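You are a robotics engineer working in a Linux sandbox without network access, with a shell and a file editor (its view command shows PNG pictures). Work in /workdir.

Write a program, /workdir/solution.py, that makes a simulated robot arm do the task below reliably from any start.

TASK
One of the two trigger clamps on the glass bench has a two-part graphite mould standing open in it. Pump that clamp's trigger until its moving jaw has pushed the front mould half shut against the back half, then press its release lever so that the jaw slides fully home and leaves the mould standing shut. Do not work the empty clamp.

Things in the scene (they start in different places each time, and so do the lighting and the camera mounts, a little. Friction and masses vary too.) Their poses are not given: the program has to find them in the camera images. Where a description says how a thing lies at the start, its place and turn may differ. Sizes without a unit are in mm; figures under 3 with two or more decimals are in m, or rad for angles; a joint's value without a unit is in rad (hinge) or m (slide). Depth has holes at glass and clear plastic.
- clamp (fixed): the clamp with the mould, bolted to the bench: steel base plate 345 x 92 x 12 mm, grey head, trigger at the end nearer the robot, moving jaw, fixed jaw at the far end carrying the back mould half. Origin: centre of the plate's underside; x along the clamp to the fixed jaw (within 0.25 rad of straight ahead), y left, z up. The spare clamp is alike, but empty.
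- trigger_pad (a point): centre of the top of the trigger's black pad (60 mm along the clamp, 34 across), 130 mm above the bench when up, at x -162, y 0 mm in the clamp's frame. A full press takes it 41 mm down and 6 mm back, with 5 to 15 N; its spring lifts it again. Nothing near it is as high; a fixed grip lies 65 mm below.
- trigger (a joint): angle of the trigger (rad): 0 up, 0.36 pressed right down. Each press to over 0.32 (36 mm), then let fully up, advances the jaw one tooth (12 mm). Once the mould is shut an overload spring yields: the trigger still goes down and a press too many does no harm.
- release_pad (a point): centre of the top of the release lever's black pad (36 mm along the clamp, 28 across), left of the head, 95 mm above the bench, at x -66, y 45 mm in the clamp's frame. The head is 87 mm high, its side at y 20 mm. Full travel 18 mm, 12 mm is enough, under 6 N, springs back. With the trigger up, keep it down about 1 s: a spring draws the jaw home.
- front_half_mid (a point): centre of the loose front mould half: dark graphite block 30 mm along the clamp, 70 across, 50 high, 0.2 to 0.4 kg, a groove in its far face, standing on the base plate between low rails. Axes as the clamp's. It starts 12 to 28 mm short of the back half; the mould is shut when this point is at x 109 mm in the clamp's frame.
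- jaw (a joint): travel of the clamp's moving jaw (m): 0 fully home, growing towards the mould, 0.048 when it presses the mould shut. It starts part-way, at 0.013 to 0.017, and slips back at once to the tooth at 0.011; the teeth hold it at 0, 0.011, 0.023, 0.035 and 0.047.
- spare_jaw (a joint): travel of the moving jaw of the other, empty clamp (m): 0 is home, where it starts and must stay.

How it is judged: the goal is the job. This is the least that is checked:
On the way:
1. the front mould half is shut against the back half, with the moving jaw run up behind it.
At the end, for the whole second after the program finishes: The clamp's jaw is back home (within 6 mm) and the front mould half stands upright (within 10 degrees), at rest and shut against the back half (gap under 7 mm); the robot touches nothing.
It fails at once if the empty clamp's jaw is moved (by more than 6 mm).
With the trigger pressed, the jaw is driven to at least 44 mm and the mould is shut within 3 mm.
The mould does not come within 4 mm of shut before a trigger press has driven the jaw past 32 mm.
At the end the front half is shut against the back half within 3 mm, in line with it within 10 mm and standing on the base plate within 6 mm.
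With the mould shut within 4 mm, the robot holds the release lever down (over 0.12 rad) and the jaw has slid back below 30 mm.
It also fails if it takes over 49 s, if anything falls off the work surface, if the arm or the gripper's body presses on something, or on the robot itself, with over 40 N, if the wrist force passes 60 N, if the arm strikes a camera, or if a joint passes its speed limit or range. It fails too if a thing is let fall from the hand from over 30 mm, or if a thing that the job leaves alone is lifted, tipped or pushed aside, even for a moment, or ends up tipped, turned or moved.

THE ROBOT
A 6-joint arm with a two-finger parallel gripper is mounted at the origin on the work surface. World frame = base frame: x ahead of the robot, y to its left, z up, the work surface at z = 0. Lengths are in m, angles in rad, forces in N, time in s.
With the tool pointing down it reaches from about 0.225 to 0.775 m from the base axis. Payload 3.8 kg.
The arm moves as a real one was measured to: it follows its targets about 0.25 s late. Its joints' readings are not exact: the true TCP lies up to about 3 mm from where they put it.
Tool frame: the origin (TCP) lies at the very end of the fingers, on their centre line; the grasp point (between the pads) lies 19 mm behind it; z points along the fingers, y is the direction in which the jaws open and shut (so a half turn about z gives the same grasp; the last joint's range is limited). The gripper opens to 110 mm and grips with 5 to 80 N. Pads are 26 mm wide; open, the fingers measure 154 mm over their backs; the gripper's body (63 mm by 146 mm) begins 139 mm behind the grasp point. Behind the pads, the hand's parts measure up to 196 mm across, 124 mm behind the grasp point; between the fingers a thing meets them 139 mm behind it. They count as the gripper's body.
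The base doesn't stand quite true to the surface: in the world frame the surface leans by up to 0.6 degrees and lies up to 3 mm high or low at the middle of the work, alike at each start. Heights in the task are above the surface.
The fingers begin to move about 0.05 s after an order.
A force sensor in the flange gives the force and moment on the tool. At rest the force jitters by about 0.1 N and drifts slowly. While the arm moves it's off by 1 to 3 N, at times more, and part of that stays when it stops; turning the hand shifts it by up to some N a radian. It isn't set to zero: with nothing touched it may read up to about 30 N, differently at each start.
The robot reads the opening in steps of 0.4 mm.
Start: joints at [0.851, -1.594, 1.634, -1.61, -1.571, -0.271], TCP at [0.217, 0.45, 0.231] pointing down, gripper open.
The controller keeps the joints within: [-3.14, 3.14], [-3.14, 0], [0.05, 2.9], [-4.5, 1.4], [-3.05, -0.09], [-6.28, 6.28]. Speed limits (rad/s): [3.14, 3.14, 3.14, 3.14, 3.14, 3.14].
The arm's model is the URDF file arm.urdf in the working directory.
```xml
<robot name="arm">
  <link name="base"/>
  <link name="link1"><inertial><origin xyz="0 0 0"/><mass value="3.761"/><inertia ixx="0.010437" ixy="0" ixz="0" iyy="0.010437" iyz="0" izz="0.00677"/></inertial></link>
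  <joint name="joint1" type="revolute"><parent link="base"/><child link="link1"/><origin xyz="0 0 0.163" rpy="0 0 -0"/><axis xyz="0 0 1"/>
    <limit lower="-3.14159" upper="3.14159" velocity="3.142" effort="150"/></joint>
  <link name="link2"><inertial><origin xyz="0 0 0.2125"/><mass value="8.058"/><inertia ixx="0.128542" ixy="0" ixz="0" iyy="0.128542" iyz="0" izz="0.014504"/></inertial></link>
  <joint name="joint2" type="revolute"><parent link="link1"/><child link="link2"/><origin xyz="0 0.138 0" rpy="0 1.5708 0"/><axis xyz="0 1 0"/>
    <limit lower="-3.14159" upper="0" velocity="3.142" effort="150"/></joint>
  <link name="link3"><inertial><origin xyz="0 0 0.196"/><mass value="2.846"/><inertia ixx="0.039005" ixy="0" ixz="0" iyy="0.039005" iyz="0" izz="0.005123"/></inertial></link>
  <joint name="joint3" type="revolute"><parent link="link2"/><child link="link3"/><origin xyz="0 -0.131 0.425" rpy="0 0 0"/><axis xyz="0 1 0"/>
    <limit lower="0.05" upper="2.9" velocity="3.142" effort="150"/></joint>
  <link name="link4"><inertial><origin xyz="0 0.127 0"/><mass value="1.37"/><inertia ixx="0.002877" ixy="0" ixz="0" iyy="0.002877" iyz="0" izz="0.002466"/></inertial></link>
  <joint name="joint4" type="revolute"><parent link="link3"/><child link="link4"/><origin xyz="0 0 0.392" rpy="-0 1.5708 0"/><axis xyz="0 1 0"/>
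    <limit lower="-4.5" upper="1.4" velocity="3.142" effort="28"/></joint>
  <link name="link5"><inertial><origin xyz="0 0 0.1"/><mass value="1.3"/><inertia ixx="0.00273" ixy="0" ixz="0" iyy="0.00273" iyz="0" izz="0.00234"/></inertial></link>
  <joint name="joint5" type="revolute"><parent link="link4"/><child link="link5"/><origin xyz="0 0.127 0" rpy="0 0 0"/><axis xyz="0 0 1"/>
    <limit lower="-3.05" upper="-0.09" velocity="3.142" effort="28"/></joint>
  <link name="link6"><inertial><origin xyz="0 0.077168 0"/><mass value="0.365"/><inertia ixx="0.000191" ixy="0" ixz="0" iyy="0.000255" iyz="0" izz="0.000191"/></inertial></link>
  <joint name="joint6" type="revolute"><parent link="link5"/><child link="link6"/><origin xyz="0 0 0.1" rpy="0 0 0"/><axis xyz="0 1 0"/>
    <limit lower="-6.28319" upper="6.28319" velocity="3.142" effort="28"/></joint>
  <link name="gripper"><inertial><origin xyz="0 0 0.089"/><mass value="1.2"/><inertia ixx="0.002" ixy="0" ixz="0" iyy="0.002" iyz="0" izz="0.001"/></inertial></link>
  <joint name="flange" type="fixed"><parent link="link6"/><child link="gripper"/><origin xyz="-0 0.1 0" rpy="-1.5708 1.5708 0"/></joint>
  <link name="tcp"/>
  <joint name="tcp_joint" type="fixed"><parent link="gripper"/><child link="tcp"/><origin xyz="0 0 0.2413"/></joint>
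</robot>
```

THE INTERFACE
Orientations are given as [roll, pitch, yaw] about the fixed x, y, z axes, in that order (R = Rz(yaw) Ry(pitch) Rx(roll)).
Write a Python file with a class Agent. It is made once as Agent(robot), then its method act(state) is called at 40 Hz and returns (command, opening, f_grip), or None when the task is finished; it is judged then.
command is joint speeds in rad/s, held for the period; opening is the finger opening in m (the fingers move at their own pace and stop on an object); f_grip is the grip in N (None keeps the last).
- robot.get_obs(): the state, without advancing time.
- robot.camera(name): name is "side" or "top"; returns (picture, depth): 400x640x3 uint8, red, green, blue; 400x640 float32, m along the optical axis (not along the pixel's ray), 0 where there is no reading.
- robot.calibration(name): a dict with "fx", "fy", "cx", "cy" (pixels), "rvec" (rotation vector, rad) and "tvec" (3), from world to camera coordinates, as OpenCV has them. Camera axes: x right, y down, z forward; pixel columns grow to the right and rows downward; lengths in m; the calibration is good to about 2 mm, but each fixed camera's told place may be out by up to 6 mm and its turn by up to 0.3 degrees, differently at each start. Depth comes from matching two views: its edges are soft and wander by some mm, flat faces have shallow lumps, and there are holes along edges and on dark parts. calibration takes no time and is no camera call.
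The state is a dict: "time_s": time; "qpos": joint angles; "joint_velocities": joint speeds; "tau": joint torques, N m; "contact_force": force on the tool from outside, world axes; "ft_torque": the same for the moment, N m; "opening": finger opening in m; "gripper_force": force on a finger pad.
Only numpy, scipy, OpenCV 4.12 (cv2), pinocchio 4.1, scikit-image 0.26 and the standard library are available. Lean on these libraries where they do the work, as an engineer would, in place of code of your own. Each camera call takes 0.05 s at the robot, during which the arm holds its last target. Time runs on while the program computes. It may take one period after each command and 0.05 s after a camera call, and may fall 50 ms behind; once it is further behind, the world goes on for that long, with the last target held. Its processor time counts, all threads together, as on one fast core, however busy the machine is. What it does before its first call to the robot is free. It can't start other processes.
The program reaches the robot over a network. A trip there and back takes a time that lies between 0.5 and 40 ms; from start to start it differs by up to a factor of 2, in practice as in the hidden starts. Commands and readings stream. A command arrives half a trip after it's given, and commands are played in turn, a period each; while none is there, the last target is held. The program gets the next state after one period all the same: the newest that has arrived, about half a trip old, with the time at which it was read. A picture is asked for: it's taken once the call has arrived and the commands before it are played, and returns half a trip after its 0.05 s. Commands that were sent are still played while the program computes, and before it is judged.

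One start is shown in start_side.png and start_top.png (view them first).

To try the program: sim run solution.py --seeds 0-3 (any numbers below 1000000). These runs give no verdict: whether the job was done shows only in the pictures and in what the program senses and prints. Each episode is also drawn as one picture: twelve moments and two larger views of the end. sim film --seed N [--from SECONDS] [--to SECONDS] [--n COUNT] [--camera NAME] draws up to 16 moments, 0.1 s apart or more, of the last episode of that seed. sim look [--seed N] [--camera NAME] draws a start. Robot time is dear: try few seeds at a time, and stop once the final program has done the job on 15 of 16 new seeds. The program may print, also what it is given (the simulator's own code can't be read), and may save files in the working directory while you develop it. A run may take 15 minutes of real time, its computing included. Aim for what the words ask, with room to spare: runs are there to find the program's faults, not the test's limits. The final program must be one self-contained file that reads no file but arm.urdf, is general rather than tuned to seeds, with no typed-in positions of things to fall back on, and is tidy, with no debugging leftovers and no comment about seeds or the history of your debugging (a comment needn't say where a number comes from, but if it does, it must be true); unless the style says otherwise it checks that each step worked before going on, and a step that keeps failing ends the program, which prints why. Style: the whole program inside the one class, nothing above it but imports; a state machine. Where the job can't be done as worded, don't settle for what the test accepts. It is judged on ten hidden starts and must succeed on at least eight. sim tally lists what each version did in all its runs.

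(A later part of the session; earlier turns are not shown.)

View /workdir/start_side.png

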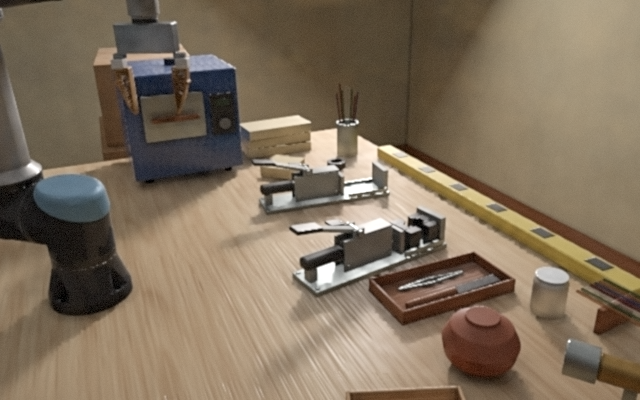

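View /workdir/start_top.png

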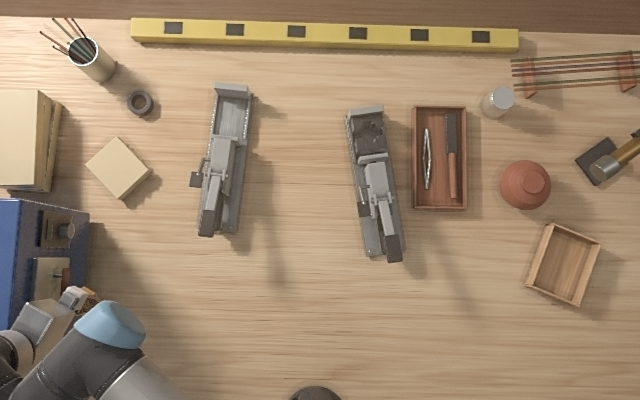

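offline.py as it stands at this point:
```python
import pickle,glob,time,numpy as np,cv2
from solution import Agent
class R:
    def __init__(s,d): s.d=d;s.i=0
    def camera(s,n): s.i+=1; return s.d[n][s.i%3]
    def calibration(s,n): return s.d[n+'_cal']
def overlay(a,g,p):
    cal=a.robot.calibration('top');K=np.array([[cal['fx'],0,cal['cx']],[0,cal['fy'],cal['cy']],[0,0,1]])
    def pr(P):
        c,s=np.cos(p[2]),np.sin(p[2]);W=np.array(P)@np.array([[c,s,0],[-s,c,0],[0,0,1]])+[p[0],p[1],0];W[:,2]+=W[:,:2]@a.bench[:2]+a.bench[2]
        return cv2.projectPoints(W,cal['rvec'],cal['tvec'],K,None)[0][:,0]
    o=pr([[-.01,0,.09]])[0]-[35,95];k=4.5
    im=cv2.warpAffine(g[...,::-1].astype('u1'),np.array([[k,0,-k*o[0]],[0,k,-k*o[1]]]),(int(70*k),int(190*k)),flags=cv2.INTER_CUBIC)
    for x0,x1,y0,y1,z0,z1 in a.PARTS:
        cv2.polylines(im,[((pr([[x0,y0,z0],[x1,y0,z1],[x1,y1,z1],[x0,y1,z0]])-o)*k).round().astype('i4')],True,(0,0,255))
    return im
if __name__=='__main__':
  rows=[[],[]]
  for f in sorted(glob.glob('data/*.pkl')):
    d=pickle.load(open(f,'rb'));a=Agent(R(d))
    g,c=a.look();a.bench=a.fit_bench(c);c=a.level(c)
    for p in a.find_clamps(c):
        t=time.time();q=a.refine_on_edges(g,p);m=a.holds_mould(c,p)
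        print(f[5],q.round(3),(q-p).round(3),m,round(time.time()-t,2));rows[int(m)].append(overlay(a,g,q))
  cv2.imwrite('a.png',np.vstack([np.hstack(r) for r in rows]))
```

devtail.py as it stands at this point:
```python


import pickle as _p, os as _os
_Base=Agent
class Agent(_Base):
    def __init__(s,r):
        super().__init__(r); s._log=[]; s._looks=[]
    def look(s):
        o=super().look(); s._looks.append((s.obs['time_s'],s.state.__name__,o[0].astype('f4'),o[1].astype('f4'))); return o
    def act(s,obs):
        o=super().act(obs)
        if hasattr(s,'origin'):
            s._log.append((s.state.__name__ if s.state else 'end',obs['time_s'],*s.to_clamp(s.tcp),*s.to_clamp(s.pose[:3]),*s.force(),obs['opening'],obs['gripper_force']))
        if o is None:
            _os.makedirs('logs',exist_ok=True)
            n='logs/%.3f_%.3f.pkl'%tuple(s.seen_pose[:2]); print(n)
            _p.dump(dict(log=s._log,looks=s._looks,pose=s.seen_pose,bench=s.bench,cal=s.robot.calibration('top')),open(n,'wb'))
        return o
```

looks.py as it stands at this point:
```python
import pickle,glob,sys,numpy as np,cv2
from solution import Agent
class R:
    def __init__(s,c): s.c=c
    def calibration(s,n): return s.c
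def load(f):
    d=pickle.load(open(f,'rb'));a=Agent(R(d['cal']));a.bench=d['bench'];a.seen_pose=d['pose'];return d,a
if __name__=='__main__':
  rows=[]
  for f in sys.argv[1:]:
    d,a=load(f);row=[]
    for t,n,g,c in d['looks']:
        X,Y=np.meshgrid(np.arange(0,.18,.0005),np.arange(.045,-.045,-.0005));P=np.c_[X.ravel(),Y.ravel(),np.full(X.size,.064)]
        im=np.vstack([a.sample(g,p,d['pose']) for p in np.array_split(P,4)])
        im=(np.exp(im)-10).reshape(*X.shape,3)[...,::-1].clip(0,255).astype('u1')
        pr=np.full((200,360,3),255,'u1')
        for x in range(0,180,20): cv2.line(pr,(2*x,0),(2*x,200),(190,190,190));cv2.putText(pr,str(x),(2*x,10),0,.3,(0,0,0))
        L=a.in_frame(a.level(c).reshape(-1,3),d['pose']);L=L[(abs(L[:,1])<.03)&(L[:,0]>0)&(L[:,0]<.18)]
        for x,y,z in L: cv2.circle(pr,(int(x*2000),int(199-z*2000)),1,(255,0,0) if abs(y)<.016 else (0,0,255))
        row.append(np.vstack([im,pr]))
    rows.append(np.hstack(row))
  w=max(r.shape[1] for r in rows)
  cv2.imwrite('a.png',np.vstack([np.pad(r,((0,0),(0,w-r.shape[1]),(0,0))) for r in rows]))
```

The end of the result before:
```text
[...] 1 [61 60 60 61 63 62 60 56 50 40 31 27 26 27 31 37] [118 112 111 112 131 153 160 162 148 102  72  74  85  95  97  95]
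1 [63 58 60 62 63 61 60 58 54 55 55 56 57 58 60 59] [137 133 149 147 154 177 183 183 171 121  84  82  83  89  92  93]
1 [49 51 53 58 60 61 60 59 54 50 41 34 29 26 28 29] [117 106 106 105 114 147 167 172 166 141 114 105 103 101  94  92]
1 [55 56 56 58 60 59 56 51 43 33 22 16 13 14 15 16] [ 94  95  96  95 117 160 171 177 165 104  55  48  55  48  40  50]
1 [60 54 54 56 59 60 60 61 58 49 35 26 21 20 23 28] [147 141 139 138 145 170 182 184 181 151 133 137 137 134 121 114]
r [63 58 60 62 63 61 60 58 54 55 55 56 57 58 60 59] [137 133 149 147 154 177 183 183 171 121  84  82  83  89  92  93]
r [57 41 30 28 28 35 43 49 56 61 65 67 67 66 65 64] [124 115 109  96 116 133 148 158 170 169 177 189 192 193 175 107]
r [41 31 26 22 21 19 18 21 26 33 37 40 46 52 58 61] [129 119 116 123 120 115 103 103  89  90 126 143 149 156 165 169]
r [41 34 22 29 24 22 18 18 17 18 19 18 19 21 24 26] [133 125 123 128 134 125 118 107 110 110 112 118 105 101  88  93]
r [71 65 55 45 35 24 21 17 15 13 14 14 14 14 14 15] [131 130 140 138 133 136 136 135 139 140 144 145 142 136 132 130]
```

```bash
cd /workdir; cat > solution.py <<'E'
from collections import Counter, deque

import cv2
import numpy as np
import pinocchio as pin
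from scipy import ndimage
from scipy.optimize import least_squares, minimize
from scipy.spatial.transform import Rotation


class Agent:
    """Pumps a trigger clamp until its mould is shut, then releases the jaw.

    A state machine. Each state is a method that runs once the motion planned by
    the state before has ended: it checks the outcome, plans the next motion and
    returns the next state.

    locate -> straddle_head -> feel_head -> correct_pose -> go_to_trigger
    -> press_trigger <-> lift_trigger -> check_shut
    -> press_release -> hold_release -> leave_release -> check_home

    Points are in the clamp's frame, in m. A clamp pose is (x, y, yaw) and a tool
    pose (x, y, z, yaw), in the world. The tool always points straight down.
    """

    DT = 0.025
    SETTLE = 0.45               # s for the arm to catch up with its target
    TRAVEL_SPEED = 0.25         # mean speeds of a move, m/s
    NEAR_SPEED = 0.10
    PRESS_SPEED = 0.06
    CREEP_SPEED = 0.007
    TURN_SPEED = 1.0            # rad/s
    MAX_JOINT_SPEED = 2.4

    # Changes in wrist force, N, that end a motion.
    TRAVEL_GUARD = 20.0
    NEAR_GUARD = 10.0
    PRESS_GUARD = 30.0
    TRIGGER_STOP_FORCE = 18.0
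    RELEASE_STOP_FORCE = 11.0
    TOUCH_FORCE = 2.5           # N that show a contact

    OPEN = 0.11
    FEEL_GRIP = 5.0
    PRESS_GRIP = 30.0
    RELEASE_HOLD = 1.5          # s
    MAX_TRIES = 3
    LAST_RETRY = 40.0           # s after which no step is tried again

    # Top faces of the clamp: x from, x to, y from, y to, height at each end.
    FACES = np.array([
        [-0.191, -0.132, -0.017, 0.017, 0.137, 0.123],   # trigger pad
        [-0.132, -0.050, -0.012, 0.012, 0.118, 0.097],   # trigger
        [-0.036, 0.033, -0.020, 0.020, 0.087, 0.087],    # head
        [-0.084, -0.048, 0.031, 0.059, 0.095, 0.095],    # release pad
        [0.154, 0.168, -0.039, 0.039, 0.074, 0.074],     # fixed jaw
    ])
    TRIGGER_UP = np.array([-0.162, 0.0, 0.130])
    TRIGGER_DOWN = np.array([-0.168, 0.0, 0.089])
    RELEASE_UP = np.array([-0.066, 0.045, 0.095])
    RELEASE_DOWN = np.array([-0.066, 0.045, 0.077])
    HEAD_RIGHT_SIDE = -0.020
    JAW_TOP, MOULD_TOP = 0.066, 0.062
    JAW_FACE_HOME = 0.046
    JAW_START, JAW_SHUT, TOOTH = 0.011, 0.047, 0.012

    # Places for the fingertips.
    FEEL_POINT = np.array([0.012, 0.015, 0.072])    # off centre: the right finger touches first
    LOOK_POINT = np.array([-0.200, 0.0, 0.170])     # leaves the jaw and mould in view
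    CLEAR_HEIGHT = 0.170
    HOVER = np.array([0.0, 0.0, 0.018])

    def __init__(self, robot):
        self.robot = robot
        self.model = pin.buildModelFromUrdf("arm.urdf")
        self.data = self.model.createData()
        self.tcp_frame = self.model.getFrameId("tcp")
        self.state = self.locate
        self.failures = Counter()
        self.obs = self.tcp = self.q_target = self.target = self.start_pose = None
        self.path, self.guard, self.stopped = deque(), None, False
        self.force_zero = np.zeros(3)
        self.opening, self.grip = self.OPEN, self.FEEL_GRIP
        self.bench = self.seen_pose = None                  # as the top camera has them
        self.origin = self.axes = self.tool_yaw = None      # the clamp as the arm has it
        self.trigger_stop = None
        self.presses_left = self.presses_needed(self.JAW_START)

    def act(self, obs):
        self.obs = obs
        pose = self.tool_pose(obs["qpos"])
        self.tcp = pose[:3]
        if self.q_target is None:
            self.q_target = np.array(obs["qpos"])
            self.target = self.start_pose = pose
        if self.path and self.guard and np.linalg.norm(self.force()) > self.guard:
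            self.path.clear()
            self.stopped = True
        while not self.path:
            if self.state is None:
                return None
            self.state = self.state()
        self.target = self.path.popleft()
        speeds = (self.solve_ik(self.target) - self.q_target) / self.DT
        speeds /= max(1.0, np.abs(speeds).max() / self.MAX_JOINT_SPEED)
        self.q_target = self.q_target + speeds * self.DT
        return speeds, self.opening, self.grip

    # ---------------------------------------------------------------- states

    def locate(self):
        """Finds the clamp that holds the mould and goes above its head."""
        picture, cloud = self.look()
        self.bench = self.fit_bench(cloud)
        cloud = self.level(cloud)
        poses = [self.fit_edges(picture, pose) for pose in self.rough_poses(cloud)]
        loaded = [pose for pose in poses if self.is_loaded_clamp(cloud[..., 2], pose)]
        if len(loaded) != 1:
            return self.retry(f"saw {len(loaded)} clamps with a mould, not one", self.locate)
        self.seen_pose = loaded[0]
        x, y, yaw = self.seen_pose
        self.origin, self.axes = np.array([x, y, 0.0]), Rotation.from_euler("z", yaw)
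        self.tool_yaw = yaw + np.pi * round((self.target[3] - yaw) / np.pi)
        self.plan(self.TRAVEL_GUARD, zero=True)
        self.move([*self.FEEL_POINT[:2], self.CLEAR_HEIGHT + 0.03], self.TRAVEL_SPEED)
        self.move([*self.FEEL_POINT[:2], self.FEEL_POINT[2] + 0.045], self.NEAR_SPEED)
        self.wait(self.SETTLE)
        return self.straddle_head

    def straddle_head(self):
        if self.stopped:
            return self.give_up("bumped into something on the way to the clamp")
        self.plan(self.NEAR_GUARD, zero=True)
        self.move(self.FEEL_POINT, self.PRESS_SPEED)
        self.wait(self.SETTLE)
        return self.feel_head

    def feel_head(self):
        """Closes the fingers lightly until one rests on the side of the head."""
        if self.stopped:
            return self.retry("the fingers did not pass the head", self.start_over)
        self.plan(zero=True)
        self.opening = 0.0
        self.wait(0.7)
        return self.correct_pose

    def correct_pose(self):
        """Takes the camera's sideways error out, from where the finger stopped."""
        error = self.to_clamp(self.tcp)[1] - self.obs["opening"] / 2 - self.HEAD_RIGHT_SIDE
        touched = self.axes.inv().apply(self.force())[1] < -self.TOUCH_FORCE
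        self.opening = self.OPEN
        self.plan()
        self.wait(0.2)
        if not touched or abs(error) > 0.02:
            return self.retry("the head is not where the camera saw it", self.start_over)
        self.rise()
        self.origin = self.to_world([0.0, error, 0.0])
        return self.go_to_trigger

    def start_over(self):
        self.plan()
        self.rise()
        self.glide(self.start_pose, self.TRAVEL_SPEED)
        self.wait(self.SETTLE)
        return self.locate

    def go_to_trigger(self):
        self.opening, self.grip = 0.0, self.PRESS_GRIP
        self.hover_over(self.TRIGGER_UP)
        return self.press_trigger

    def press_trigger(self):
        """The first press feels for the trigger's stop; later ones go straight to it."""
        if self.stopped or self.obs["opening"] > 0.005:
            return self.give_up("could not bring the shut fingers over the trigger")
        if self.trigger_stop is None:
            self.plan(self.TRIGGER_STOP_FORCE, zero=True)
            self.creep_to_stop(self.TRIGGER_DOWN, 0.011)
        else:
            self.plan(self.PRESS_GUARD, zero=True)
            self.move([*self.TRIGGER_DOWN[:2], self.trigger_stop], self.PRESS_SPEED)
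            self.wait(self.SETTLE)
        return self.lift_trigger

    def lift_trigger(self):
        height = self.to_clamp(self.tcp)[2]
        if self.trigger_stop is None and self.stopped and abs(height - self.TRIGGER_DOWN[2]) < 0.012:
            # The stop gives the clamp's true height.
            self.origin = self.to_world([0.0, 0.0, height - self.TRIGGER_DOWN[2]])
            height = self.trigger_stop = self.TRIGGER_DOWN[2]
        pressed = (self.trigger_stop is not None and height < self.trigger_stop + 0.003
                   and self.force()[2] > self.TOUCH_FORCE)
        self.plan()
        self.move(self.TRIGGER_UP + self.HOVER, self.NEAR_SPEED)
        self.wait(self.SETTLE)
        if not pressed:
            return self.retry("the trigger did not go right down", self.press_trigger)
        self.presses_left -= 1
        if self.presses_left > 0:
            return self.press_trigger
        self.move(self.LOOK_POINT, self.NEAR_SPEED)
        self.wait(self.SETTLE)
        return self.check_shut

    def check_shut(self):
        picture, cloud = self.look()
        jaw = self.jaw_travel(picture)
        if jaw < self.JAW_SHUT - 0.005 or not self.mould_is_whole(self.level(cloud)[..., 2]):
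            self.presses_left = self.presses_needed(jaw)
            return self.retry("the mould is not shut", self.go_to_trigger)
        print(f"mould shut, jaw at {jaw * 1000:.0f} mm")
        return self.go_to_release()

    def go_to_release(self):
        self.hover_over(self.RELEASE_UP)
        return self.press_release

    def press_release(self):
        if self.stopped:
            return self.give_up("bumped into something on the way to the release lever")
        self.plan(self.RELEASE_STOP_FORCE, zero=True)
        self.creep_to_stop(self.RELEASE_DOWN, 0.007)
        return self.hold_release

    def hold_release(self):
        """Eases off to where the fingertips met the stop, and stays there."""
        here = self.to_clamp(self.tcp)
        pressed = self.stopped and here[2] < self.RELEASE_UP[2] - 0.010
        self.plan()
        if not pressed:
            self.rise()
            self.wait(self.SETTLE)
            return self.retry("the release lever did not go down to its stop", self.go_to_release)
        self.move(here, self.PRESS_SPEED)
        self.wait(self.RELEASE_HOLD)
        return self.leave_release

    def leave_release(self):
        self.plan()
        self.rise()
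        self.move(self.LOOK_POINT, self.TRAVEL_SPEED)
        self.wait(self.SETTLE)
        return self.check_home

    def check_home(self):
        heights = self.level(self.look()[1])[..., 2]
        if not self.jaw_is_home(heights):
            return self.retry("the jaw is not home", self.go_to_release)
        if not self.mould_is_whole(heights):
            return self.retry("the mould does not stand shut after the release", self.check_home)
        print("done: the jaw is home and the mould stands shut")
        return None

    def retry(self, problem, state):
        self.failures[problem] += 1
        if self.failures[problem] >= self.MAX_TRIES or self.obs["time_s"] > self.LAST_RETRY:
            return self.give_up(problem)
        print(f"trying again: {problem}")
        return state

    def give_up(self, problem):
        print(f"giving up: {problem}")
        self.plan()
        if self.origin is not None:
            self.rise()
            self.wait(self.SETTLE)
        return None

    def presses_needed(self, jaw):
        return max(1, round((self.JAW_SHUT - jaw) / self.TOOTH))

    # ---------------------------------------------------------------- motion

    def plan(self, guard=None, zero=False):
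        """Begins a motion that a force over `guard` ends. Zero only when touching nothing."""
        self.path.clear()
        self.guard, self.stopped = guard, False
        if zero:
            self.force_zero = np.array(self.obs["contact_force"])

    def force(self):
        return self.obs["contact_force"] - self.force_zero

    def path_end(self):
        return self.path[-1] if self.path else self.target

    def glide(self, pose, speed, ease=True):
        """Adds a straight line to a tool pose to the path."""
        start = self.path_end()
        step = pose - start
        duration = max(np.linalg.norm(step[:3]) / speed, abs(step[3]) / self.TURN_SPEED, 0.3)
        share = np.linspace(0.0, 1.0, round(duration / self.DT) + 1)[1:]
        if ease:
            share = (1 - np.cos(np.pi * share)) / 2
        self.path.extend(start + share[:, None] * step)

    def move(self, point, speed, ease=True):
        self.glide(np.append(self.to_world(point), self.tool_yaw), speed, ease)

    def wait(self, seconds):
        self.path.extend([self.path_end()] * round(seconds / self.DT))

    def rise(self):
        x, y, z = self.to_clamp(self.path_end()[:3])
        self.move([x, y, max(z, self.CLEAR_HEIGHT)], self.NEAR_SPEED)

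    def hover_over(self, pad):
        self.plan(self.TRAVEL_GUARD, zero=True)
        self.move([*pad[:2], self.CLEAR_HEIGHT], self.TRAVEL_SPEED)
        self.move(pad + self.HOVER, self.NEAR_SPEED)
        self.wait(self.SETTLE)

    def creep_to_stop(self, stop, margin):
        """Goes down briskly to `margin` above a lever's expected stop, then slowly past it."""
        self.move(stop + [0.0, 0.0, margin], self.PRESS_SPEED)
        self.move(stop - [0.0, 0.0, margin + 0.003], self.CREEP_SPEED, ease=False)
        self.wait(self.SETTLE)

    def to_world(self, point):
        return self.origin + self.axes.apply(point)

    def to_clamp(self, point):
        return self.axes.inv().apply(point - self.origin)

    def tool_pose(self, q):
        pin.framesForwardKinematics(self.model, self.data, np.asarray(q))
        tool = self.data.oMf[self.tcp_frame]
        return np.append(tool.translation, pin.rpy.matrixToRpy(tool.rotation)[2])

    def solve_ik(self, pose):
        rotation = pin.rpy.rpyToMatrix(np.pi, 0.0, pose[3])
        q = self.q_target.copy()
        for _ in range(2):
            pin.framesForwardKinematics(self.model, self.data, q)
            tool = self.data.oMf[self.tcp_frame]
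            error = np.append(pose[:3] - tool.translation, pin.log3(rotation @ tool.rotation.T))
            jacobian = pin.computeFrameJacobian(self.model, self.data, q, self.tcp_frame, pin.LOCAL_WORLD_ALIGNED)
            q += np.linalg.solve(jacobian, error)
        return q

    # ------------------------------------------------------------ perception

    def look(self):
        """Log-colour picture and world point per pixel (NaN at holes), from three frames."""
        pictures, depths = map(np.array, zip(*(self.robot.camera("top") for _ in range(3))))
        cal = self.robot.calibration("top")
        depth = depths.sum(axis=0) / np.maximum((depths > 0).sum(axis=0), 1)
        depth[depth == 0] = np.nan
        rows, cols = np.indices(depth.shape)
        rays = np.dstack([(cols - cal["cx"]) / cal["fx"], (rows - cal["cy"]) / cal["fy"], np.ones(depth.shape)])
        cloud = (rays * depth[..., None] - cal["tvec"]) @ cv2.Rodrigues(cal["rvec"])[0]
        return np.log(pictures.mean(axis=0, dtype=np.float32) + 10), cloud

    @staticmethod
    def fit_bench(cloud):
        """The bench within reach as the plane z = a x + b y + c."""
        x, y, z = cloud[::5, ::5].reshape(-1, 3).T
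        near = (np.abs(z) < 0.03) & (x > 0.2) & (np.hypot(x, y) < 0.8)
        x, y, z = x[near], y[near], z[near]
        return least_squares(lambda p: p[0] * x + p[1] * y + p[2] - z, [0.0, 0.0, np.median(z)],
                             loss="cauchy", f_scale=0.003).x

    def bench_height(self, points):
        return points[..., :2] @ self.bench[:2] + self.bench[2]

    def level(self, cloud):
        return np.dstack([cloud[..., :2], cloud[..., 2] - self.bench_height(cloud)])

    def sample(self, image, points, pose):
        """The image's values where these points of a clamp at this pose appear."""
        world = Rotation.from_euler("z", pose[2]).apply(points.reshape(-1, 3)) + [pose[0], pose[1], 0.0]
        world[:, 2] += self.bench_height(world)
        cal = self.robot.calibration("top")
        seen = world @ cv2.Rodrigues(cal["rvec"])[0].T + cal["tvec"]
        pixels = seen[:, :2] / seen[:, 2:] * [cal["fx"], cal["fy"]] + [cal["cx"], cal["cy"]]
        pixels = pixels.reshape(len(points), -1, 2).astype(np.float32)
        return cv2.remap(np.asarray(image, np.float32), pixels, None, cv2.INTER_LINEAR)

    @staticmethod
    def grid(xs, ys, heights):
        """Points in rows across the clamp, a row for each x."""
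        return np.dstack(np.broadcast_arrays(xs[:, None], ys, np.reshape(heights, (-1, 1))))

    def height_profile(self, heights, points, pose, percentile=50):
        """The height seen at each row of points; rows without any depth are left out."""
        rows = self.sample(heights, points, pose)
        rows = rows[np.isfinite(rows).any(axis=1)]
        return np.nanpercentile(rows, percentile, axis=1) if len(rows) else np.array([np.nan])

    def rough_poses(self, cloud):
        """A pose for each raised blob that has a trigger-high end and a body beyond it."""
        raised = (cloud[..., 2] > 0.07) & (cloud[..., 2] < 0.16)
        labels, _ = ndimage.label(ndimage.binary_closing(ndimage.binary_opening(raised), iterations=3))
        poses = []
        for label in np.flatnonzero(np.bincount(labels.ravel())[1:] > 400) + 1:
            blob = cloud[(labels == label) & raised]
            pad = blob[blob[:, 2] > 0.12, :2]
            if len(pad) < 50:
                continue
            pad = np.median(pad, axis=0)
            distance = np.linalg.norm(blob[:, :2] - pad, axis=1)
            head = blob[(distance > 0.14) & (distance < 0.2), :2]
            if len(head) < 50:
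                continue
            axis = np.median(head, axis=0) - pad
            yaw = np.arctan2(axis[1], axis[0])
            if abs(yaw) < 0.6:
                poses.append(np.append(pad - self.TRIGGER_UP[0] * axis / np.linalg.norm(axis), yaw))
        return poses

    def fit_edges(self, picture, pose):
        """Refines a pose by laying the outlines of the top faces on the picture's edges."""
        pairs = []
        for x0, x1, y0, y1, z0, z1 in self.FACES:
            corners = np.array([[x0, y0, z0], [x1, y0, z1], [x1, y1, z1], [x0, y1, z0]])
            for a, b in zip(corners, np.roll(corners, -1, axis=0)):
                length = np.linalg.norm(b - a)
                across = 0.0015 * np.cross(b - a, [0, 0, 1]) / length
                pairs += [(point + across, point - across) for point in np.linspace(a, b, int(length / 0.003))[1:-1]]
        pairs = np.array(pairs)
        unit = np.array([0.002, 0.002, 0.015])

        def cost(shift):
            colours = self.sample(picture, pairs, pose + shift * unit)
            return -np.mean(np.tanh(np.linalg.norm(colours[:, 0] - colours[:, 1], axis=1)))

        start = min(np.mgrid[-5:6, -4:5, -5:6].reshape(3, -1).T, key=cost)
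        simplex = start + np.vstack([np.zeros(3), 0.5 * np.eye(3)])
        best = minimize(cost, start, method="Nelder-Mead", options={"initial_simplex": simplex, "xatol": 0.05})
        return pose + best.x * unit

    def is_loaded_clamp(self, heights, pose):
        """Whether every top face stands at its height, with a mould half at the fixed jaw."""
        inner = np.linspace(0.2, 0.8, 7)
        for x0, x1, y0, y1, z0, z1 in self.FACES:
            points = self.grid(x0 + inner * (x1 - x0), y0 + inner * (y1 - y0), z0 + inner * (z1 - z0))
            if not abs(np.median(self.height_profile(heights, points, pose)) - (z0 + z1) / 2) < 0.02:
                return False
        back_half = self.grid(np.linspace(0.127, 0.139, 5), np.linspace(-0.03, 0.03, 15), self.MOULD_TOP)
        return np.median(self.height_profile(heights, back_half, pose, 75)) > 0.04

    def jaw_travel(self, picture):
        """From the edge where the jaw's light top meets the dark mould."""
        xs = np.arange(0.050, 0.102, 0.0005)
        points = self.grid(xs, np.linspace(-0.028, 0.028, 15), self.JAW_TOP)
        brightness = np.median(self.sample(picture, points, self.seen_pose).mean(axis=2), axis=1)
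        return xs[np.argmin(ndimage.gaussian_filter1d(brightness, 3, order=1))] - self.JAW_FACE_HOME

    def jaw_is_home(self, heights):
        """Whether the bed is empty from the first tooth's place on towards the mould."""
        points = self.grid(np.arange(0.054, 0.081, 0.002), np.linspace(-0.028, 0.028, 15), self.JAW_TOP)
        return self.height_profile(heights, points, self.seen_pose).max() < 0.042

    def mould_is_whole(self, heights):
        """Whether the mould's top runs on unbroken, either side of its groove, over both halves."""
        sides = np.outer([-1, 1], np.linspace(0.020, 0.030, 6)).ravel()
        points = self.grid(np.arange(0.102, 0.147, 0.002), sides, self.MOULD_TOP)
        return np.abs(self.height_profile(heights, points, self.seen_pose, 70) - self.MOULD_TOP).max() < 0.012
E
cat > off2.py <<'E'
from offline import *
import looks
for f in sorted(glob.glob('data/*.pkl')):
    d=pickle.load(open(f,'rb'));a=Agent(R(d));t=time.time()
    g,c=a.look();a.bench=a.fit_bench(c);c=a.level(c);h=c[...,2]
    for p in a.rough_poses(c):
        q=a.seen_pose=a.fit_edges(g,p)
        print(f[5],q.round(3),(q-p).round(3),'loaded',a.is_loaded_clamp(h,q),'jaw %.1f'%(a.jaw_travel(g)*1e3),'home',a.jaw_is_home(h),'whole',a.mould_is_whole(h),round(time.time()-t,2))
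d,a=looks.load(glob.glob('logs/*')[0])
for t,n,g,c in d['looks']:
    h=a.level(c)[...,2];print(a.jaw_travel(np.log(g+10)),a.jaw_is_home(h),a.mould_is_whole(h))
E
python off2.py
```

```text
0 [ 0.523 -0.181  0.18 ] [-0.003 -0.002 -0.016] loaded True jaw 12.0 home False whole False 0.16
0 [0.509 0.076 0.419] [0.    0.    0.011] loaded False jaw 29.5 home True whole False 0.26
1 [ 0.627  0.157 -0.159] [-0.     0.001 -0.005] loaded True jaw 11.5 home False whole False 0.14
1 [ 0.617 -0.215 -0.135] [-0.001  0.001 -0.009] loaded False jaw 32.5 home True whole False 0.24
2 [ 0.635 -0.168  0.117] [-0.001 -0.001  0.008] loaded False jaw 39.5 home True whole False 0.14
2 [ 0.606  0.084 -0.192] [-0.     0.002  0.019] loaded True jaw 12.0 home False whole False 0.25
3 [ 0.568 -0.008 -0.191] [-0.002  0.002  0.001] loaded False jaw 48.5 home True whole False 0.14
3 [ 0.564 -0.271  0.028] [-0.001 -0.002 -0.003] loaded True jaw 12.5 home False whole False 0.25
4 [ 0.555  0.133 -0.088] [-0.    -0.     0.001] loaded True jaw 12.0 home False whole False 0.13
4 [0.531 0.322 0.06 ] [-0.003  0.004  0.018] loaded False jaw 53.0 home True whole False 0.24
5 [ 0.601  0.318 -0.166] [-0.002  0.004  0.017] loaded True jaw 11.5 home False whole False 0.15
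5 [ 0.556 -0.297 -0.337] [-0.004 -0.003 -0.033] loaded False jaw 49.5 home True whole False 0.25
0.01200000000000001 False False
0.02350000000000002 False False
0.03550000000000003 False False
0.04750000000000004 False True
0.04650000000000004 True True
```

```bash
cd /workdir; rm logs/*; sed -i "s/if hasattr(s,'origin')/if s.origin is not None/; s/print(n)/print(n,'correction mm',((s.axes.inv().apply(s.origin-[*s.seen_pose[:2],0]))*1e3).round(1),'yaw %.2f'%s.seen_pose[2])/" devtail.py; sed -i 's/im=(np.exp(im)-10)/im=(np.exp(im)-10)/; s/L=a.in_frame(a.level(c).reshape(-1,3),d\[.pose.\])/L=Rotation.from_euler("z",-d["pose"][2]).apply(a.level(c).reshape(-1,3)-[*d["pose"][:2],0])/; s/^from solution import Agent/from solution import Agent,Rotation/' looks.py; cat solution.py devtail.py > dev.py; sim run dev.py --seeds 1-5; python looks.py logs/*
```

View /workdir/a.png

```text
seed 1: stopped at 1.05 s: the program stopped with an error, or used up its computing time (1.05 s, 0.9 s of it while the program computed)
  peaks (forces smoothed over 0.04 s; joint_speed as a share of its limit): {'wrist_N': 0.04, 'joint_speed': 0.0}
  printed:
    Traceback (most recent call last):
      File "/workdir/dev.py", line 471, in act
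        s._log.append((s.state.__name__ if s.state else 'end',obs['time_s'],*s.to_clamp(s.tcp),*s.to_clamp(s.pose[:3]),*s.force(),obs['opening'],obs['gripper_force']))
                                                                                                           ^^^^^^
    AttributeError: 'Agent' object has no attribute 'pose'
seed 2: stopped at 1.10 s: the program stopped with an error, or used up its computing time (1.1 s, 0.95 s of it while the program computed)
  peaks (forces smoothed over 0.04 s; joint_speed as a share of its limit): {'wrist_N': 0.04, 'joint_speed': 0.0}
  printed:
    Traceback (most recent call last):
      File "/workdir/dev.py", line 471, in act
        s._log.append((s.state.__name__ if s.state else 'end',obs['time_s'],*s.to_clamp(s.tcp),*s.to_clamp(s.pose[:3]),*s.force(),obs['opening'],obs['gripper_force']))
                                                                                                           ^^^^^^
    AttributeError: 'Agent' object has no attribute 'pose'
seed 3: stopped at 1.21 s: the program stopped with an error, or used up its computing time (1.21 s, 1.06 s of it while the program computed)
  peaks (forces smoothed over 0.04 s; joint_speed as a share of its limit): {'wrist_N': 0.04, 'joint_speed': 0.0}
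  printed:
    Traceback (most recent call last):
      File "/workdir/dev.py", line 471, in act
        s._log.append((s.state.__name__ if s.state else 'end',obs['time_s'],*s.to_clamp(s.tcp),*s.to_clamp(s.pose[:3]),*s.force(),obs['opening'],obs['gripper_force']))
                                                                                                           ^^^^^^
    AttributeError: 'Agent' object has no attribute 'pose'
seed 4: stopped at 1.22 s: the program stopped with an error, or used up its computing time (1.22 s, 1.07 s of it while the program computed)
  peaks (forces smoothed over 0.04 s; joint_speed as a share of its limit): {'wrist_N': 0.04, 'joint_speed': 0.0}
  printed:
    Traceback (most recent call last):
      File "/workdir/dev.py", line 471, in act
        s._log.append((s.state.__name__ if s.state else 'end',obs['time_s'],*s.to_clamp(s.tcp),*s.to_clamp(s.pose[:3]),*s.force(),obs['opening'],obs['gripper_force']))
                                                                                                           ^^^^^^
    AttributeError: 'Agent' object has no attribute 'pose'
seed 5: stopped at 1.50 s: the program stopped with an error, or used up its computing time (1.5 s, 1.35 s of it while the program computed)
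  peaks (forces smoothed over 0.04 s; joint_speed as a share of its limit): {'wrist_N': 0.04, 'joint_speed': 0.0}
  printed:
    Traceback (most recent call last):
      File "/workdir/dev.py", line 471, in act
        s._log.append((s.state.__name__ if s.state else 'end',obs['time_s'],*s.to_clamp(s.tcp),*s.to_clamp(s.pose[:3]),*s.force(),obs['opening'],obs['gripper_force']))
                                                                                                           ^^^^^^
    AttributeError: 'Agent' object has no attribute 'pose'
5 run
Traceback (most recent call last):
  File "/workdir/looks.py", line 11, in <module>
    d,a=load(f);row=[]
        ~~~~^^^
  File "/workdir/looks.py", line 7, in load
    d=pickle.load(open(f,'rb'));a=Agent(R(d['cal']));a.bench=d['bench'];a.seen_pose=d['pose'];return d,a
                  ~~~~^^^^^^^^
FileNotFoundError: [Errno 2] No such file or directory: 'logs/*'
```

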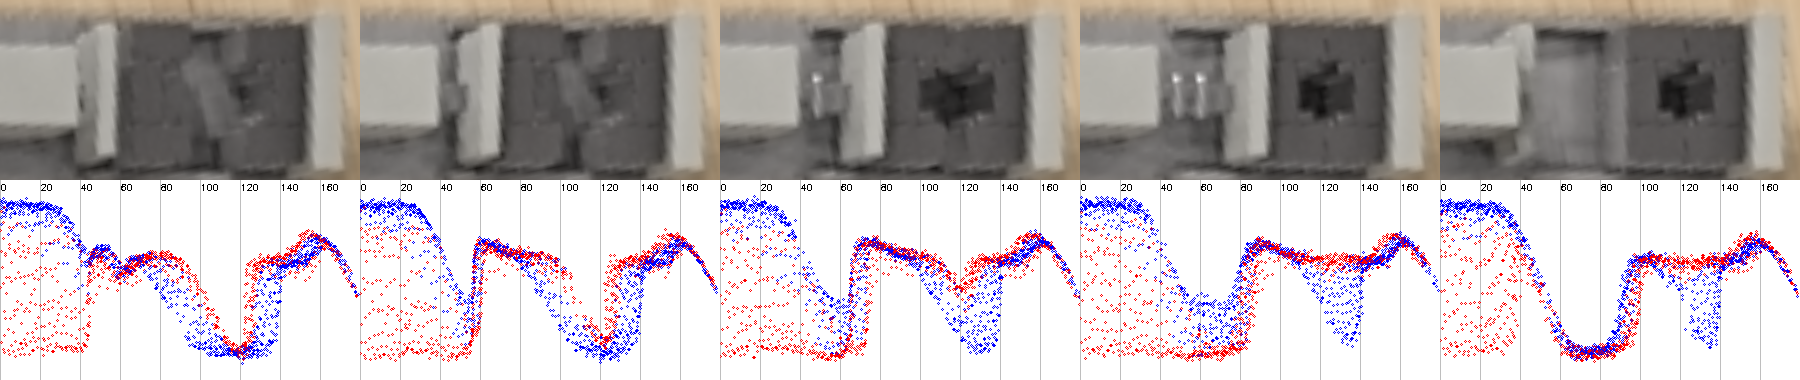

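```bash
cd /workdir; sed -i 's/s\.pose\[:3\]/s.target[:3]/' devtail.py; cat solution.py devtail.py > dev.py; sim run dev.py --seeds 1-4 && python looks.py logs/*
```

View /workdir/a.png

```text
seed 1: ran (28.33 s, 1.15 s of it while the program computed)
  peaks (forces smoothed over 0.04 s; joint_speed as a share of its limit): {'wrist_N': 23.85, 'joint_speed': 0.3}
  printed:
    mould shut, jaw at 48 mm
    done: the jaw is home and the mould stands shut
    logs/0.523_-0.181.pkl correction mm [  0.  -10.8  -1.6] yaw 0.18
seed 2: ran (27.61 s, 1.1 s of it while the program computed)
  peaks (forces smoothed over 0.04 s; joint_speed as a share of its limit): {'wrist_N': 22.82, 'joint_speed': 0.28}
  printed:
    mould shut, jaw at 48 mm
    done: the jaw is home and the mould stands shut
    logs/0.627_0.157.pkl correction mm [-0.   0.3 -0.8] yaw -0.16
seed 3: ran (28.59 s, 1.01 s of it while the program computed)
  peaks (forces smoothed over 0.04 s; joint_speed as a share of its limit): {'wrist_N': 24.53, 'joint_speed': 0.3}
  printed:
    mould shut, jaw at 49 mm
    done: the jaw is home and the mould stands shut
    logs/0.564_-0.271.pkl correction mm [-0.   3.  -1.3] yaw 0.03
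seed 4: ran (27.52 s, 1.16 s of it while the program computed)
  peaks (forces smoothed over 0.04 s; joint_speed as a share of its limit): {'wrist_N': 22.74, 'joint_speed': 0.27}
  printed:
    mould shut, jaw at 49 mm
    done: the jaw is home and the mould stands shut
    logs/0.601_0.318.pkl correction mm [ 0.   2.4 -2.8] yaw -0.17
seed 1 drawn, picture: /workdir/pics/film_16_1.png
seed 2 drawn, picture: /workdir/pics/film_16_2.png
seed 3 drawn, picture: /workdir/pics/film_16_3.png
seed 4 drawn, picture: /workdir/pics/film_16_4.png
4 run
```

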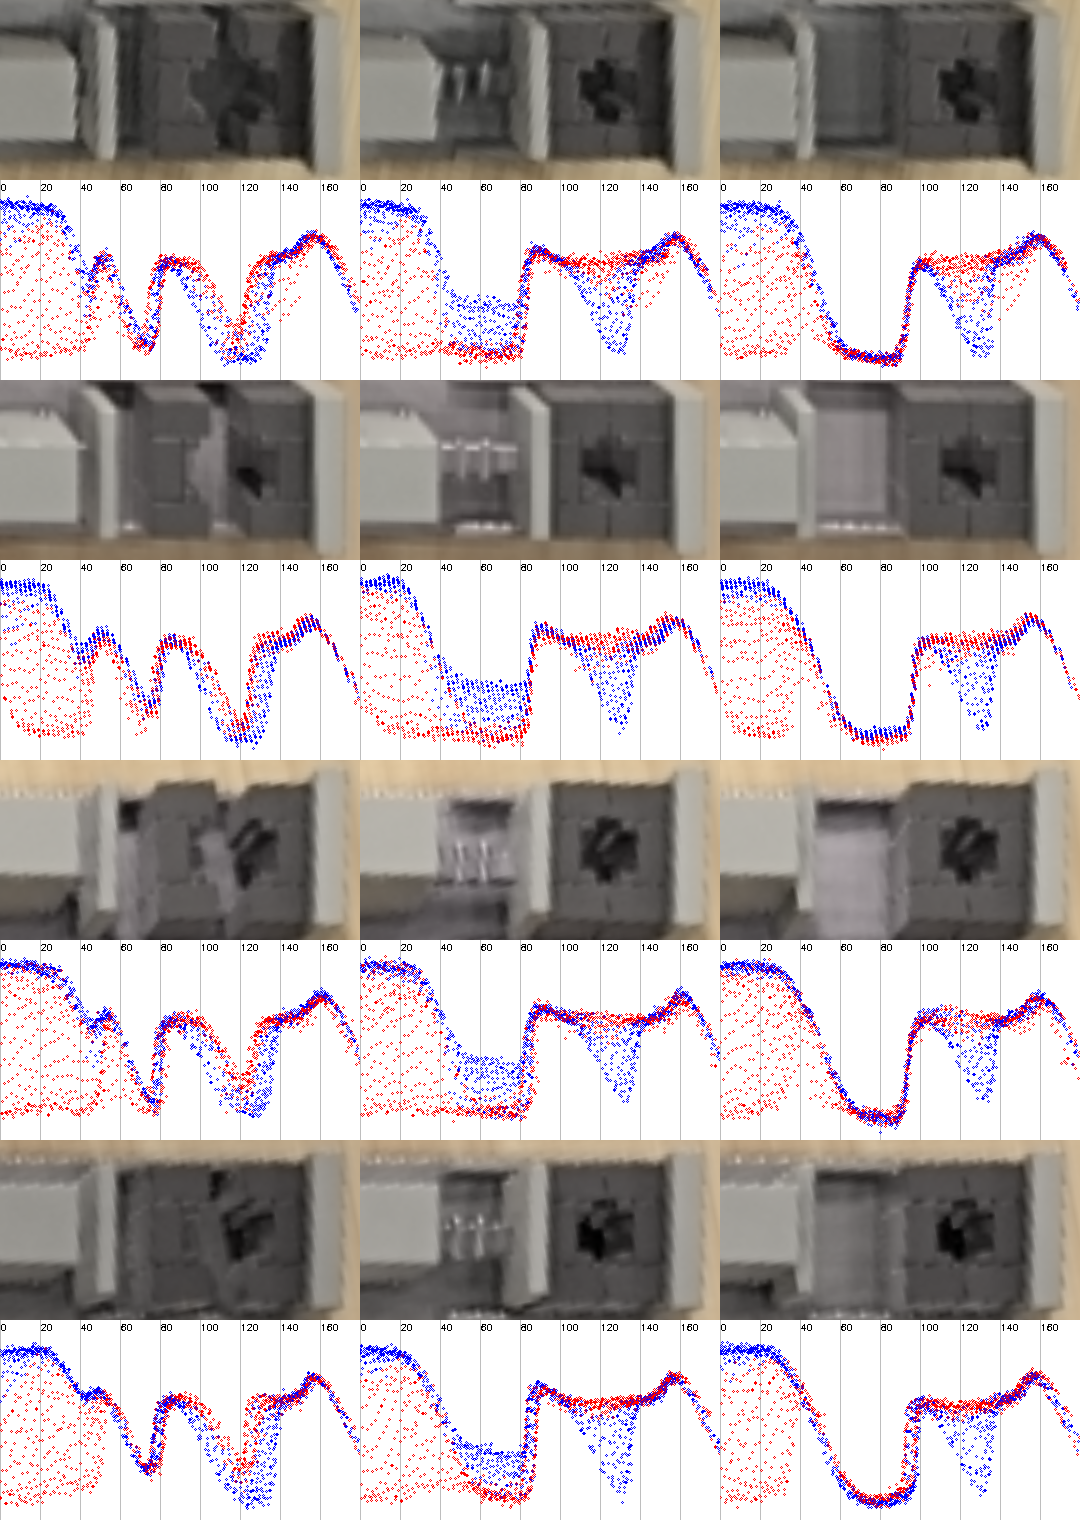

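```bash
cd /workdir; sed -i 's/FEEL_POINT = np.array(\[0.012, 0.015/FEEL_POINT = np.array([0.012, 0.017/' solution.py
cat > margins.py <<'E'
import looks,glob,sys,numpy as np
for f in sys.argv[1:]:
    d,a=looks.load(f);L=d['log'];out=f[5:-4]
    for i in range(len(L)-1):
        if L[i][0]!=L[i+1][0] and L[i][0] in('lift_trigger','hold_release','leave_release'): out+=' |%s z%.1f Fz%.1f'%(L[i][0][:2],L[i][4]*1e3,L[i][10])
    sides=np.outer([-1,1],np.linspace(.02,.03,6)).ravel()
    for t,n,g,c in d['looks']:
        h=a.level(c)[...,2]
        hm=a.height_profile(h,a.grid(np.arange(.054,.081,.002),np.linspace(-.028,.028,15),.066),a.seen_pose).max()
        w=np.abs(a.height_profile(h,a.grid(np.arange(.102,.147,.002),sides,.062),a.seen_pose,70)-.062).max()
        out+=' [%s bed%.0f mould%.0f]'%(n[-4:],hm*1e3,w*1e3)
    print(out)
E
python margins.py logs/*; mkdir -p old; mv logs/* old/
for dx in 0.012 -0.012; do cat solution.py devtail.py > dev.py; cat >> dev.py <<E
    def locate(s):
        fit=s.fit_edges
        n=super().locate()
        s.origin=s.to_world([$dx,0,0])
        return n
E
sim run dev.py --seeds 0; python margins.py logs/*; cp logs/* old/x$dx.pkl; rm logs/*; done
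```

```text
0.523_-0.181 |li z87.5 Fz16.2 |li z89.9 Fz10.2 |li z90.1 Fz12.6 |ho z78.4 Fz8.8 |le z78.5 Fz7.5 [cate bed56 mould35] [shut bed50 mould4] [home bed16 mould5]
0.564_-0.271 |li z87.8 Fz16.4 |li z90.0 Fz10.0 |li z90.2 Fz12.6 |ho z78.4 Fz9.7 |le z78.7 Fz6.9 [cate bed59 mould39] [shut bed41 mould4] [home bed17 mould4]
0.601_0.318 |li z86.3 Fz16.3 |li z90.1 Fz8.9 |li z90.4 Fz11.7 |ho z78.3 Fz9.7 |le z78.8 Fz6.3 [cate bed61 mould35] [shut bed48 mould3] [home bed19 mould4]
0.627_0.157 |li z88.3 Fz15.7 |li z90.0 Fz9.0 |li z90.2 Fz12.5 |ho z77.5 Fz9.4 |le z77.8 Fz6.5 [cate bed56 mould33] [shut bed46 mould5] [home bed15 mould6]
seed 0: ran (27.63 s, 1.0 s of it while the program computed)
  peaks (forces smoothed over 0.04 s; joint_speed as a share of its limit): {'wrist_N': 23.45, 'joint_speed': 0.28}
  printed:
    mould shut, jaw at 48 mm
    done: the jaw is home and the mould stands shut
    logs/0.606_0.084.pkl correction mm [12.  -0.1  1.7] yaw -0.19
seed 0 drawn, picture: /workdir/pics/film_17_0.png
1 run
0.606_0.084 |li z90.8 Fz14.6 |li z89.9 Fz9.4 |li z90.1 Fz14.4 |ho z75.0 Fz9.7 |le z75.3 Fz6.3 [cate bed60 mould47] [shut bed59 mould4] [home bed23 mould3]
seed 0: ran (27.88 s, 1.0 s of it while the program computed)
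  peaks (forces smoothed over 0.04 s; joint_speed as a share of its limit): {'wrist_N': 24.55, 'joint_speed': 0.26}
  printed:
    mould shut, jaw at 48 mm
    done: the jaw is home and the mould stands shut
    logs/0.606_0.084.pkl correction mm [-12.   -0.   -3.5] yaw -0.19
seed 0 drawn, picture: /workdir/pics/film_18_0.png
1 run
0.606_0.084 |li z85.6 Fz16.3 |li z90.1 Fz9.5 |li z90.2 Fz12.1 |ho z78.3 Fz9.0 |le z78.5 Fz6.6 [cate bed60 mould47] [shut bed55 mould3] [home bed21 mould4]
```

```bash
cd /workdir; python - <<'E'
s=open('solution.py').read()
for a,b in [("self.trigger_stop = None","self.stop_found = False"),
("        if self.trigger_stop is None:\n","        if not self.stop_found:\n"),
("self.move([*self.TRIGGER_DOWN[:2], self.trigger_stop], self.PRESS_SPEED)","self.move(self.TRIGGER_DOWN, self.PRESS_SPEED)"),
(s[s.index("        height = self.to_clamp(self.tcp)[2]"):s.index("        self.plan()\n        self.move(self.TRIGGER_UP + self.HOVER")],
'''        above_stop = self.to_clamp(self.tcp)[2] - self.TRIGGER_DOWN[2]
        if not self.stop_found and self.stopped and abs(above_stop) < 0.012:
            self.origin = self.to_world([0.0, 0.0, above_stop])     # the stop gives the clamp's height
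            self.stop_found, above_stop = True, 0.0
        pressed = self.stop_found and above_stop < 0.003 and self.force()[2] > self.TOUCH_FORCE
'''),("return self.go_to_release()","return self.go_to_release"),("-> check_shut\n","-> check_shut -> go_to_release\n")]:
    assert s.count(a)==1,a; s=s.replace(a,b)
open('solution.py','w').write(s)
E
grep -n trigger_stop solution.py; sim run solution.py --seeds 100-107
```

```text
seed 100: ran (28.06 s, 0.9 s of it while the program computed)
  peaks (forces smoothed over 0.04 s; joint_speed as a share of its limit): {'wrist_N': 24.47, 'joint_speed': 0.28}
  printed:
    mould shut, jaw at 49 mm
    done: the jaw is home and the mould stands shut
seed 101: ran (27.71 s, 1.0 s of it while the program computed)
  peaks (forces smoothed over 0.04 s; joint_speed as a share of its limit): {'wrist_N': 23.5, 'joint_speed': 0.28}
  printed:
    mould shut, jaw at 48 mm
    done: the jaw is home and the mould stands shut
seed 102: ran (32.81 s, 0.95 s of it while the program computed)
  peaks (forces smoothed over 0.04 s; joint_speed as a share of its limit): {'wrist_N': 24.61, 'joint_speed': 0.29}
  printed:
    trying again: the mould is not shut
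    mould shut, jaw at 49 mm
    done: the jaw is home and the mould stands shut
seed 103: ran (32.06 s, 1.0 s of it while the program computed)
  peaks (forces smoothed over 0.04 s; joint_speed as a share of its limit): {'wrist_N': 23.45, 'joint_speed': 0.28}
  printed:
    trying again: the mould is not shut
    mould shut, jaw at 49 mm
    done: the jaw is home and the mould stands shut
seed 104: ran (27.13 s, 0.95 s of it while the program computed)
  peaks (forces smoothed over 0.04 s; joint_speed as a share of its limit): {'wrist_N': 23.64, 'joint_speed': 0.23}
  printed:
    mould shut, jaw at 47 mm
    done: the jaw is home and the mould stands shut
seed 105: ran (28.33 s, 0.95 s of it while the program computed)
  peaks (forces smoothed over 0.04 s; joint_speed as a share of its limit): {'wrist_N': 23.96, 'joint_speed': 0.28}
  printed:
    mould shut, jaw at 49 mm
    done: the jaw is home and the mould stands shut
seed 106: ran (27.83 s, 0.9 s of it while the program computed)
  peaks (forces smoothed over 0.04 s; joint_speed as a share of its limit): {'wrist_N': 23.79, 'joint_speed': 0.28}
  printed:
    mould shut, jaw at 49 mm
    done: the jaw is home and the mould stands shut
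seed 107: ran (27.48 s, 1.0 s of it while the program computed)
  peaks (forces smoothed over 0.04 s; joint_speed as a share of its limit): {'wrist_N': 23.91, 'joint_speed': 0.27}
  printed:
    mould shut, jaw at 48 mm
    done: the jaw is home and the mould stands shut
seed 100 drawn, picture: /workdir/pics/film_26_100.png
seed 101 drawn, picture: /workdir/pics/film_26_101.png
seed 102 drawn, picture: /workdir/pics/film_26_102.png
seed 103 drawn, picture: /workdir/pics/film_26_103.png
seed 104 drawn, picture: /workdir/pics/film_26_104.png
seed 105 drawn, picture: /workdir/pics/film_26_105.png
seed 106 drawn, picture: /workdir/pics/film_26_106.png
seed 107 drawn, picture: /workdir/pics/film_26_107.png
8 run
```

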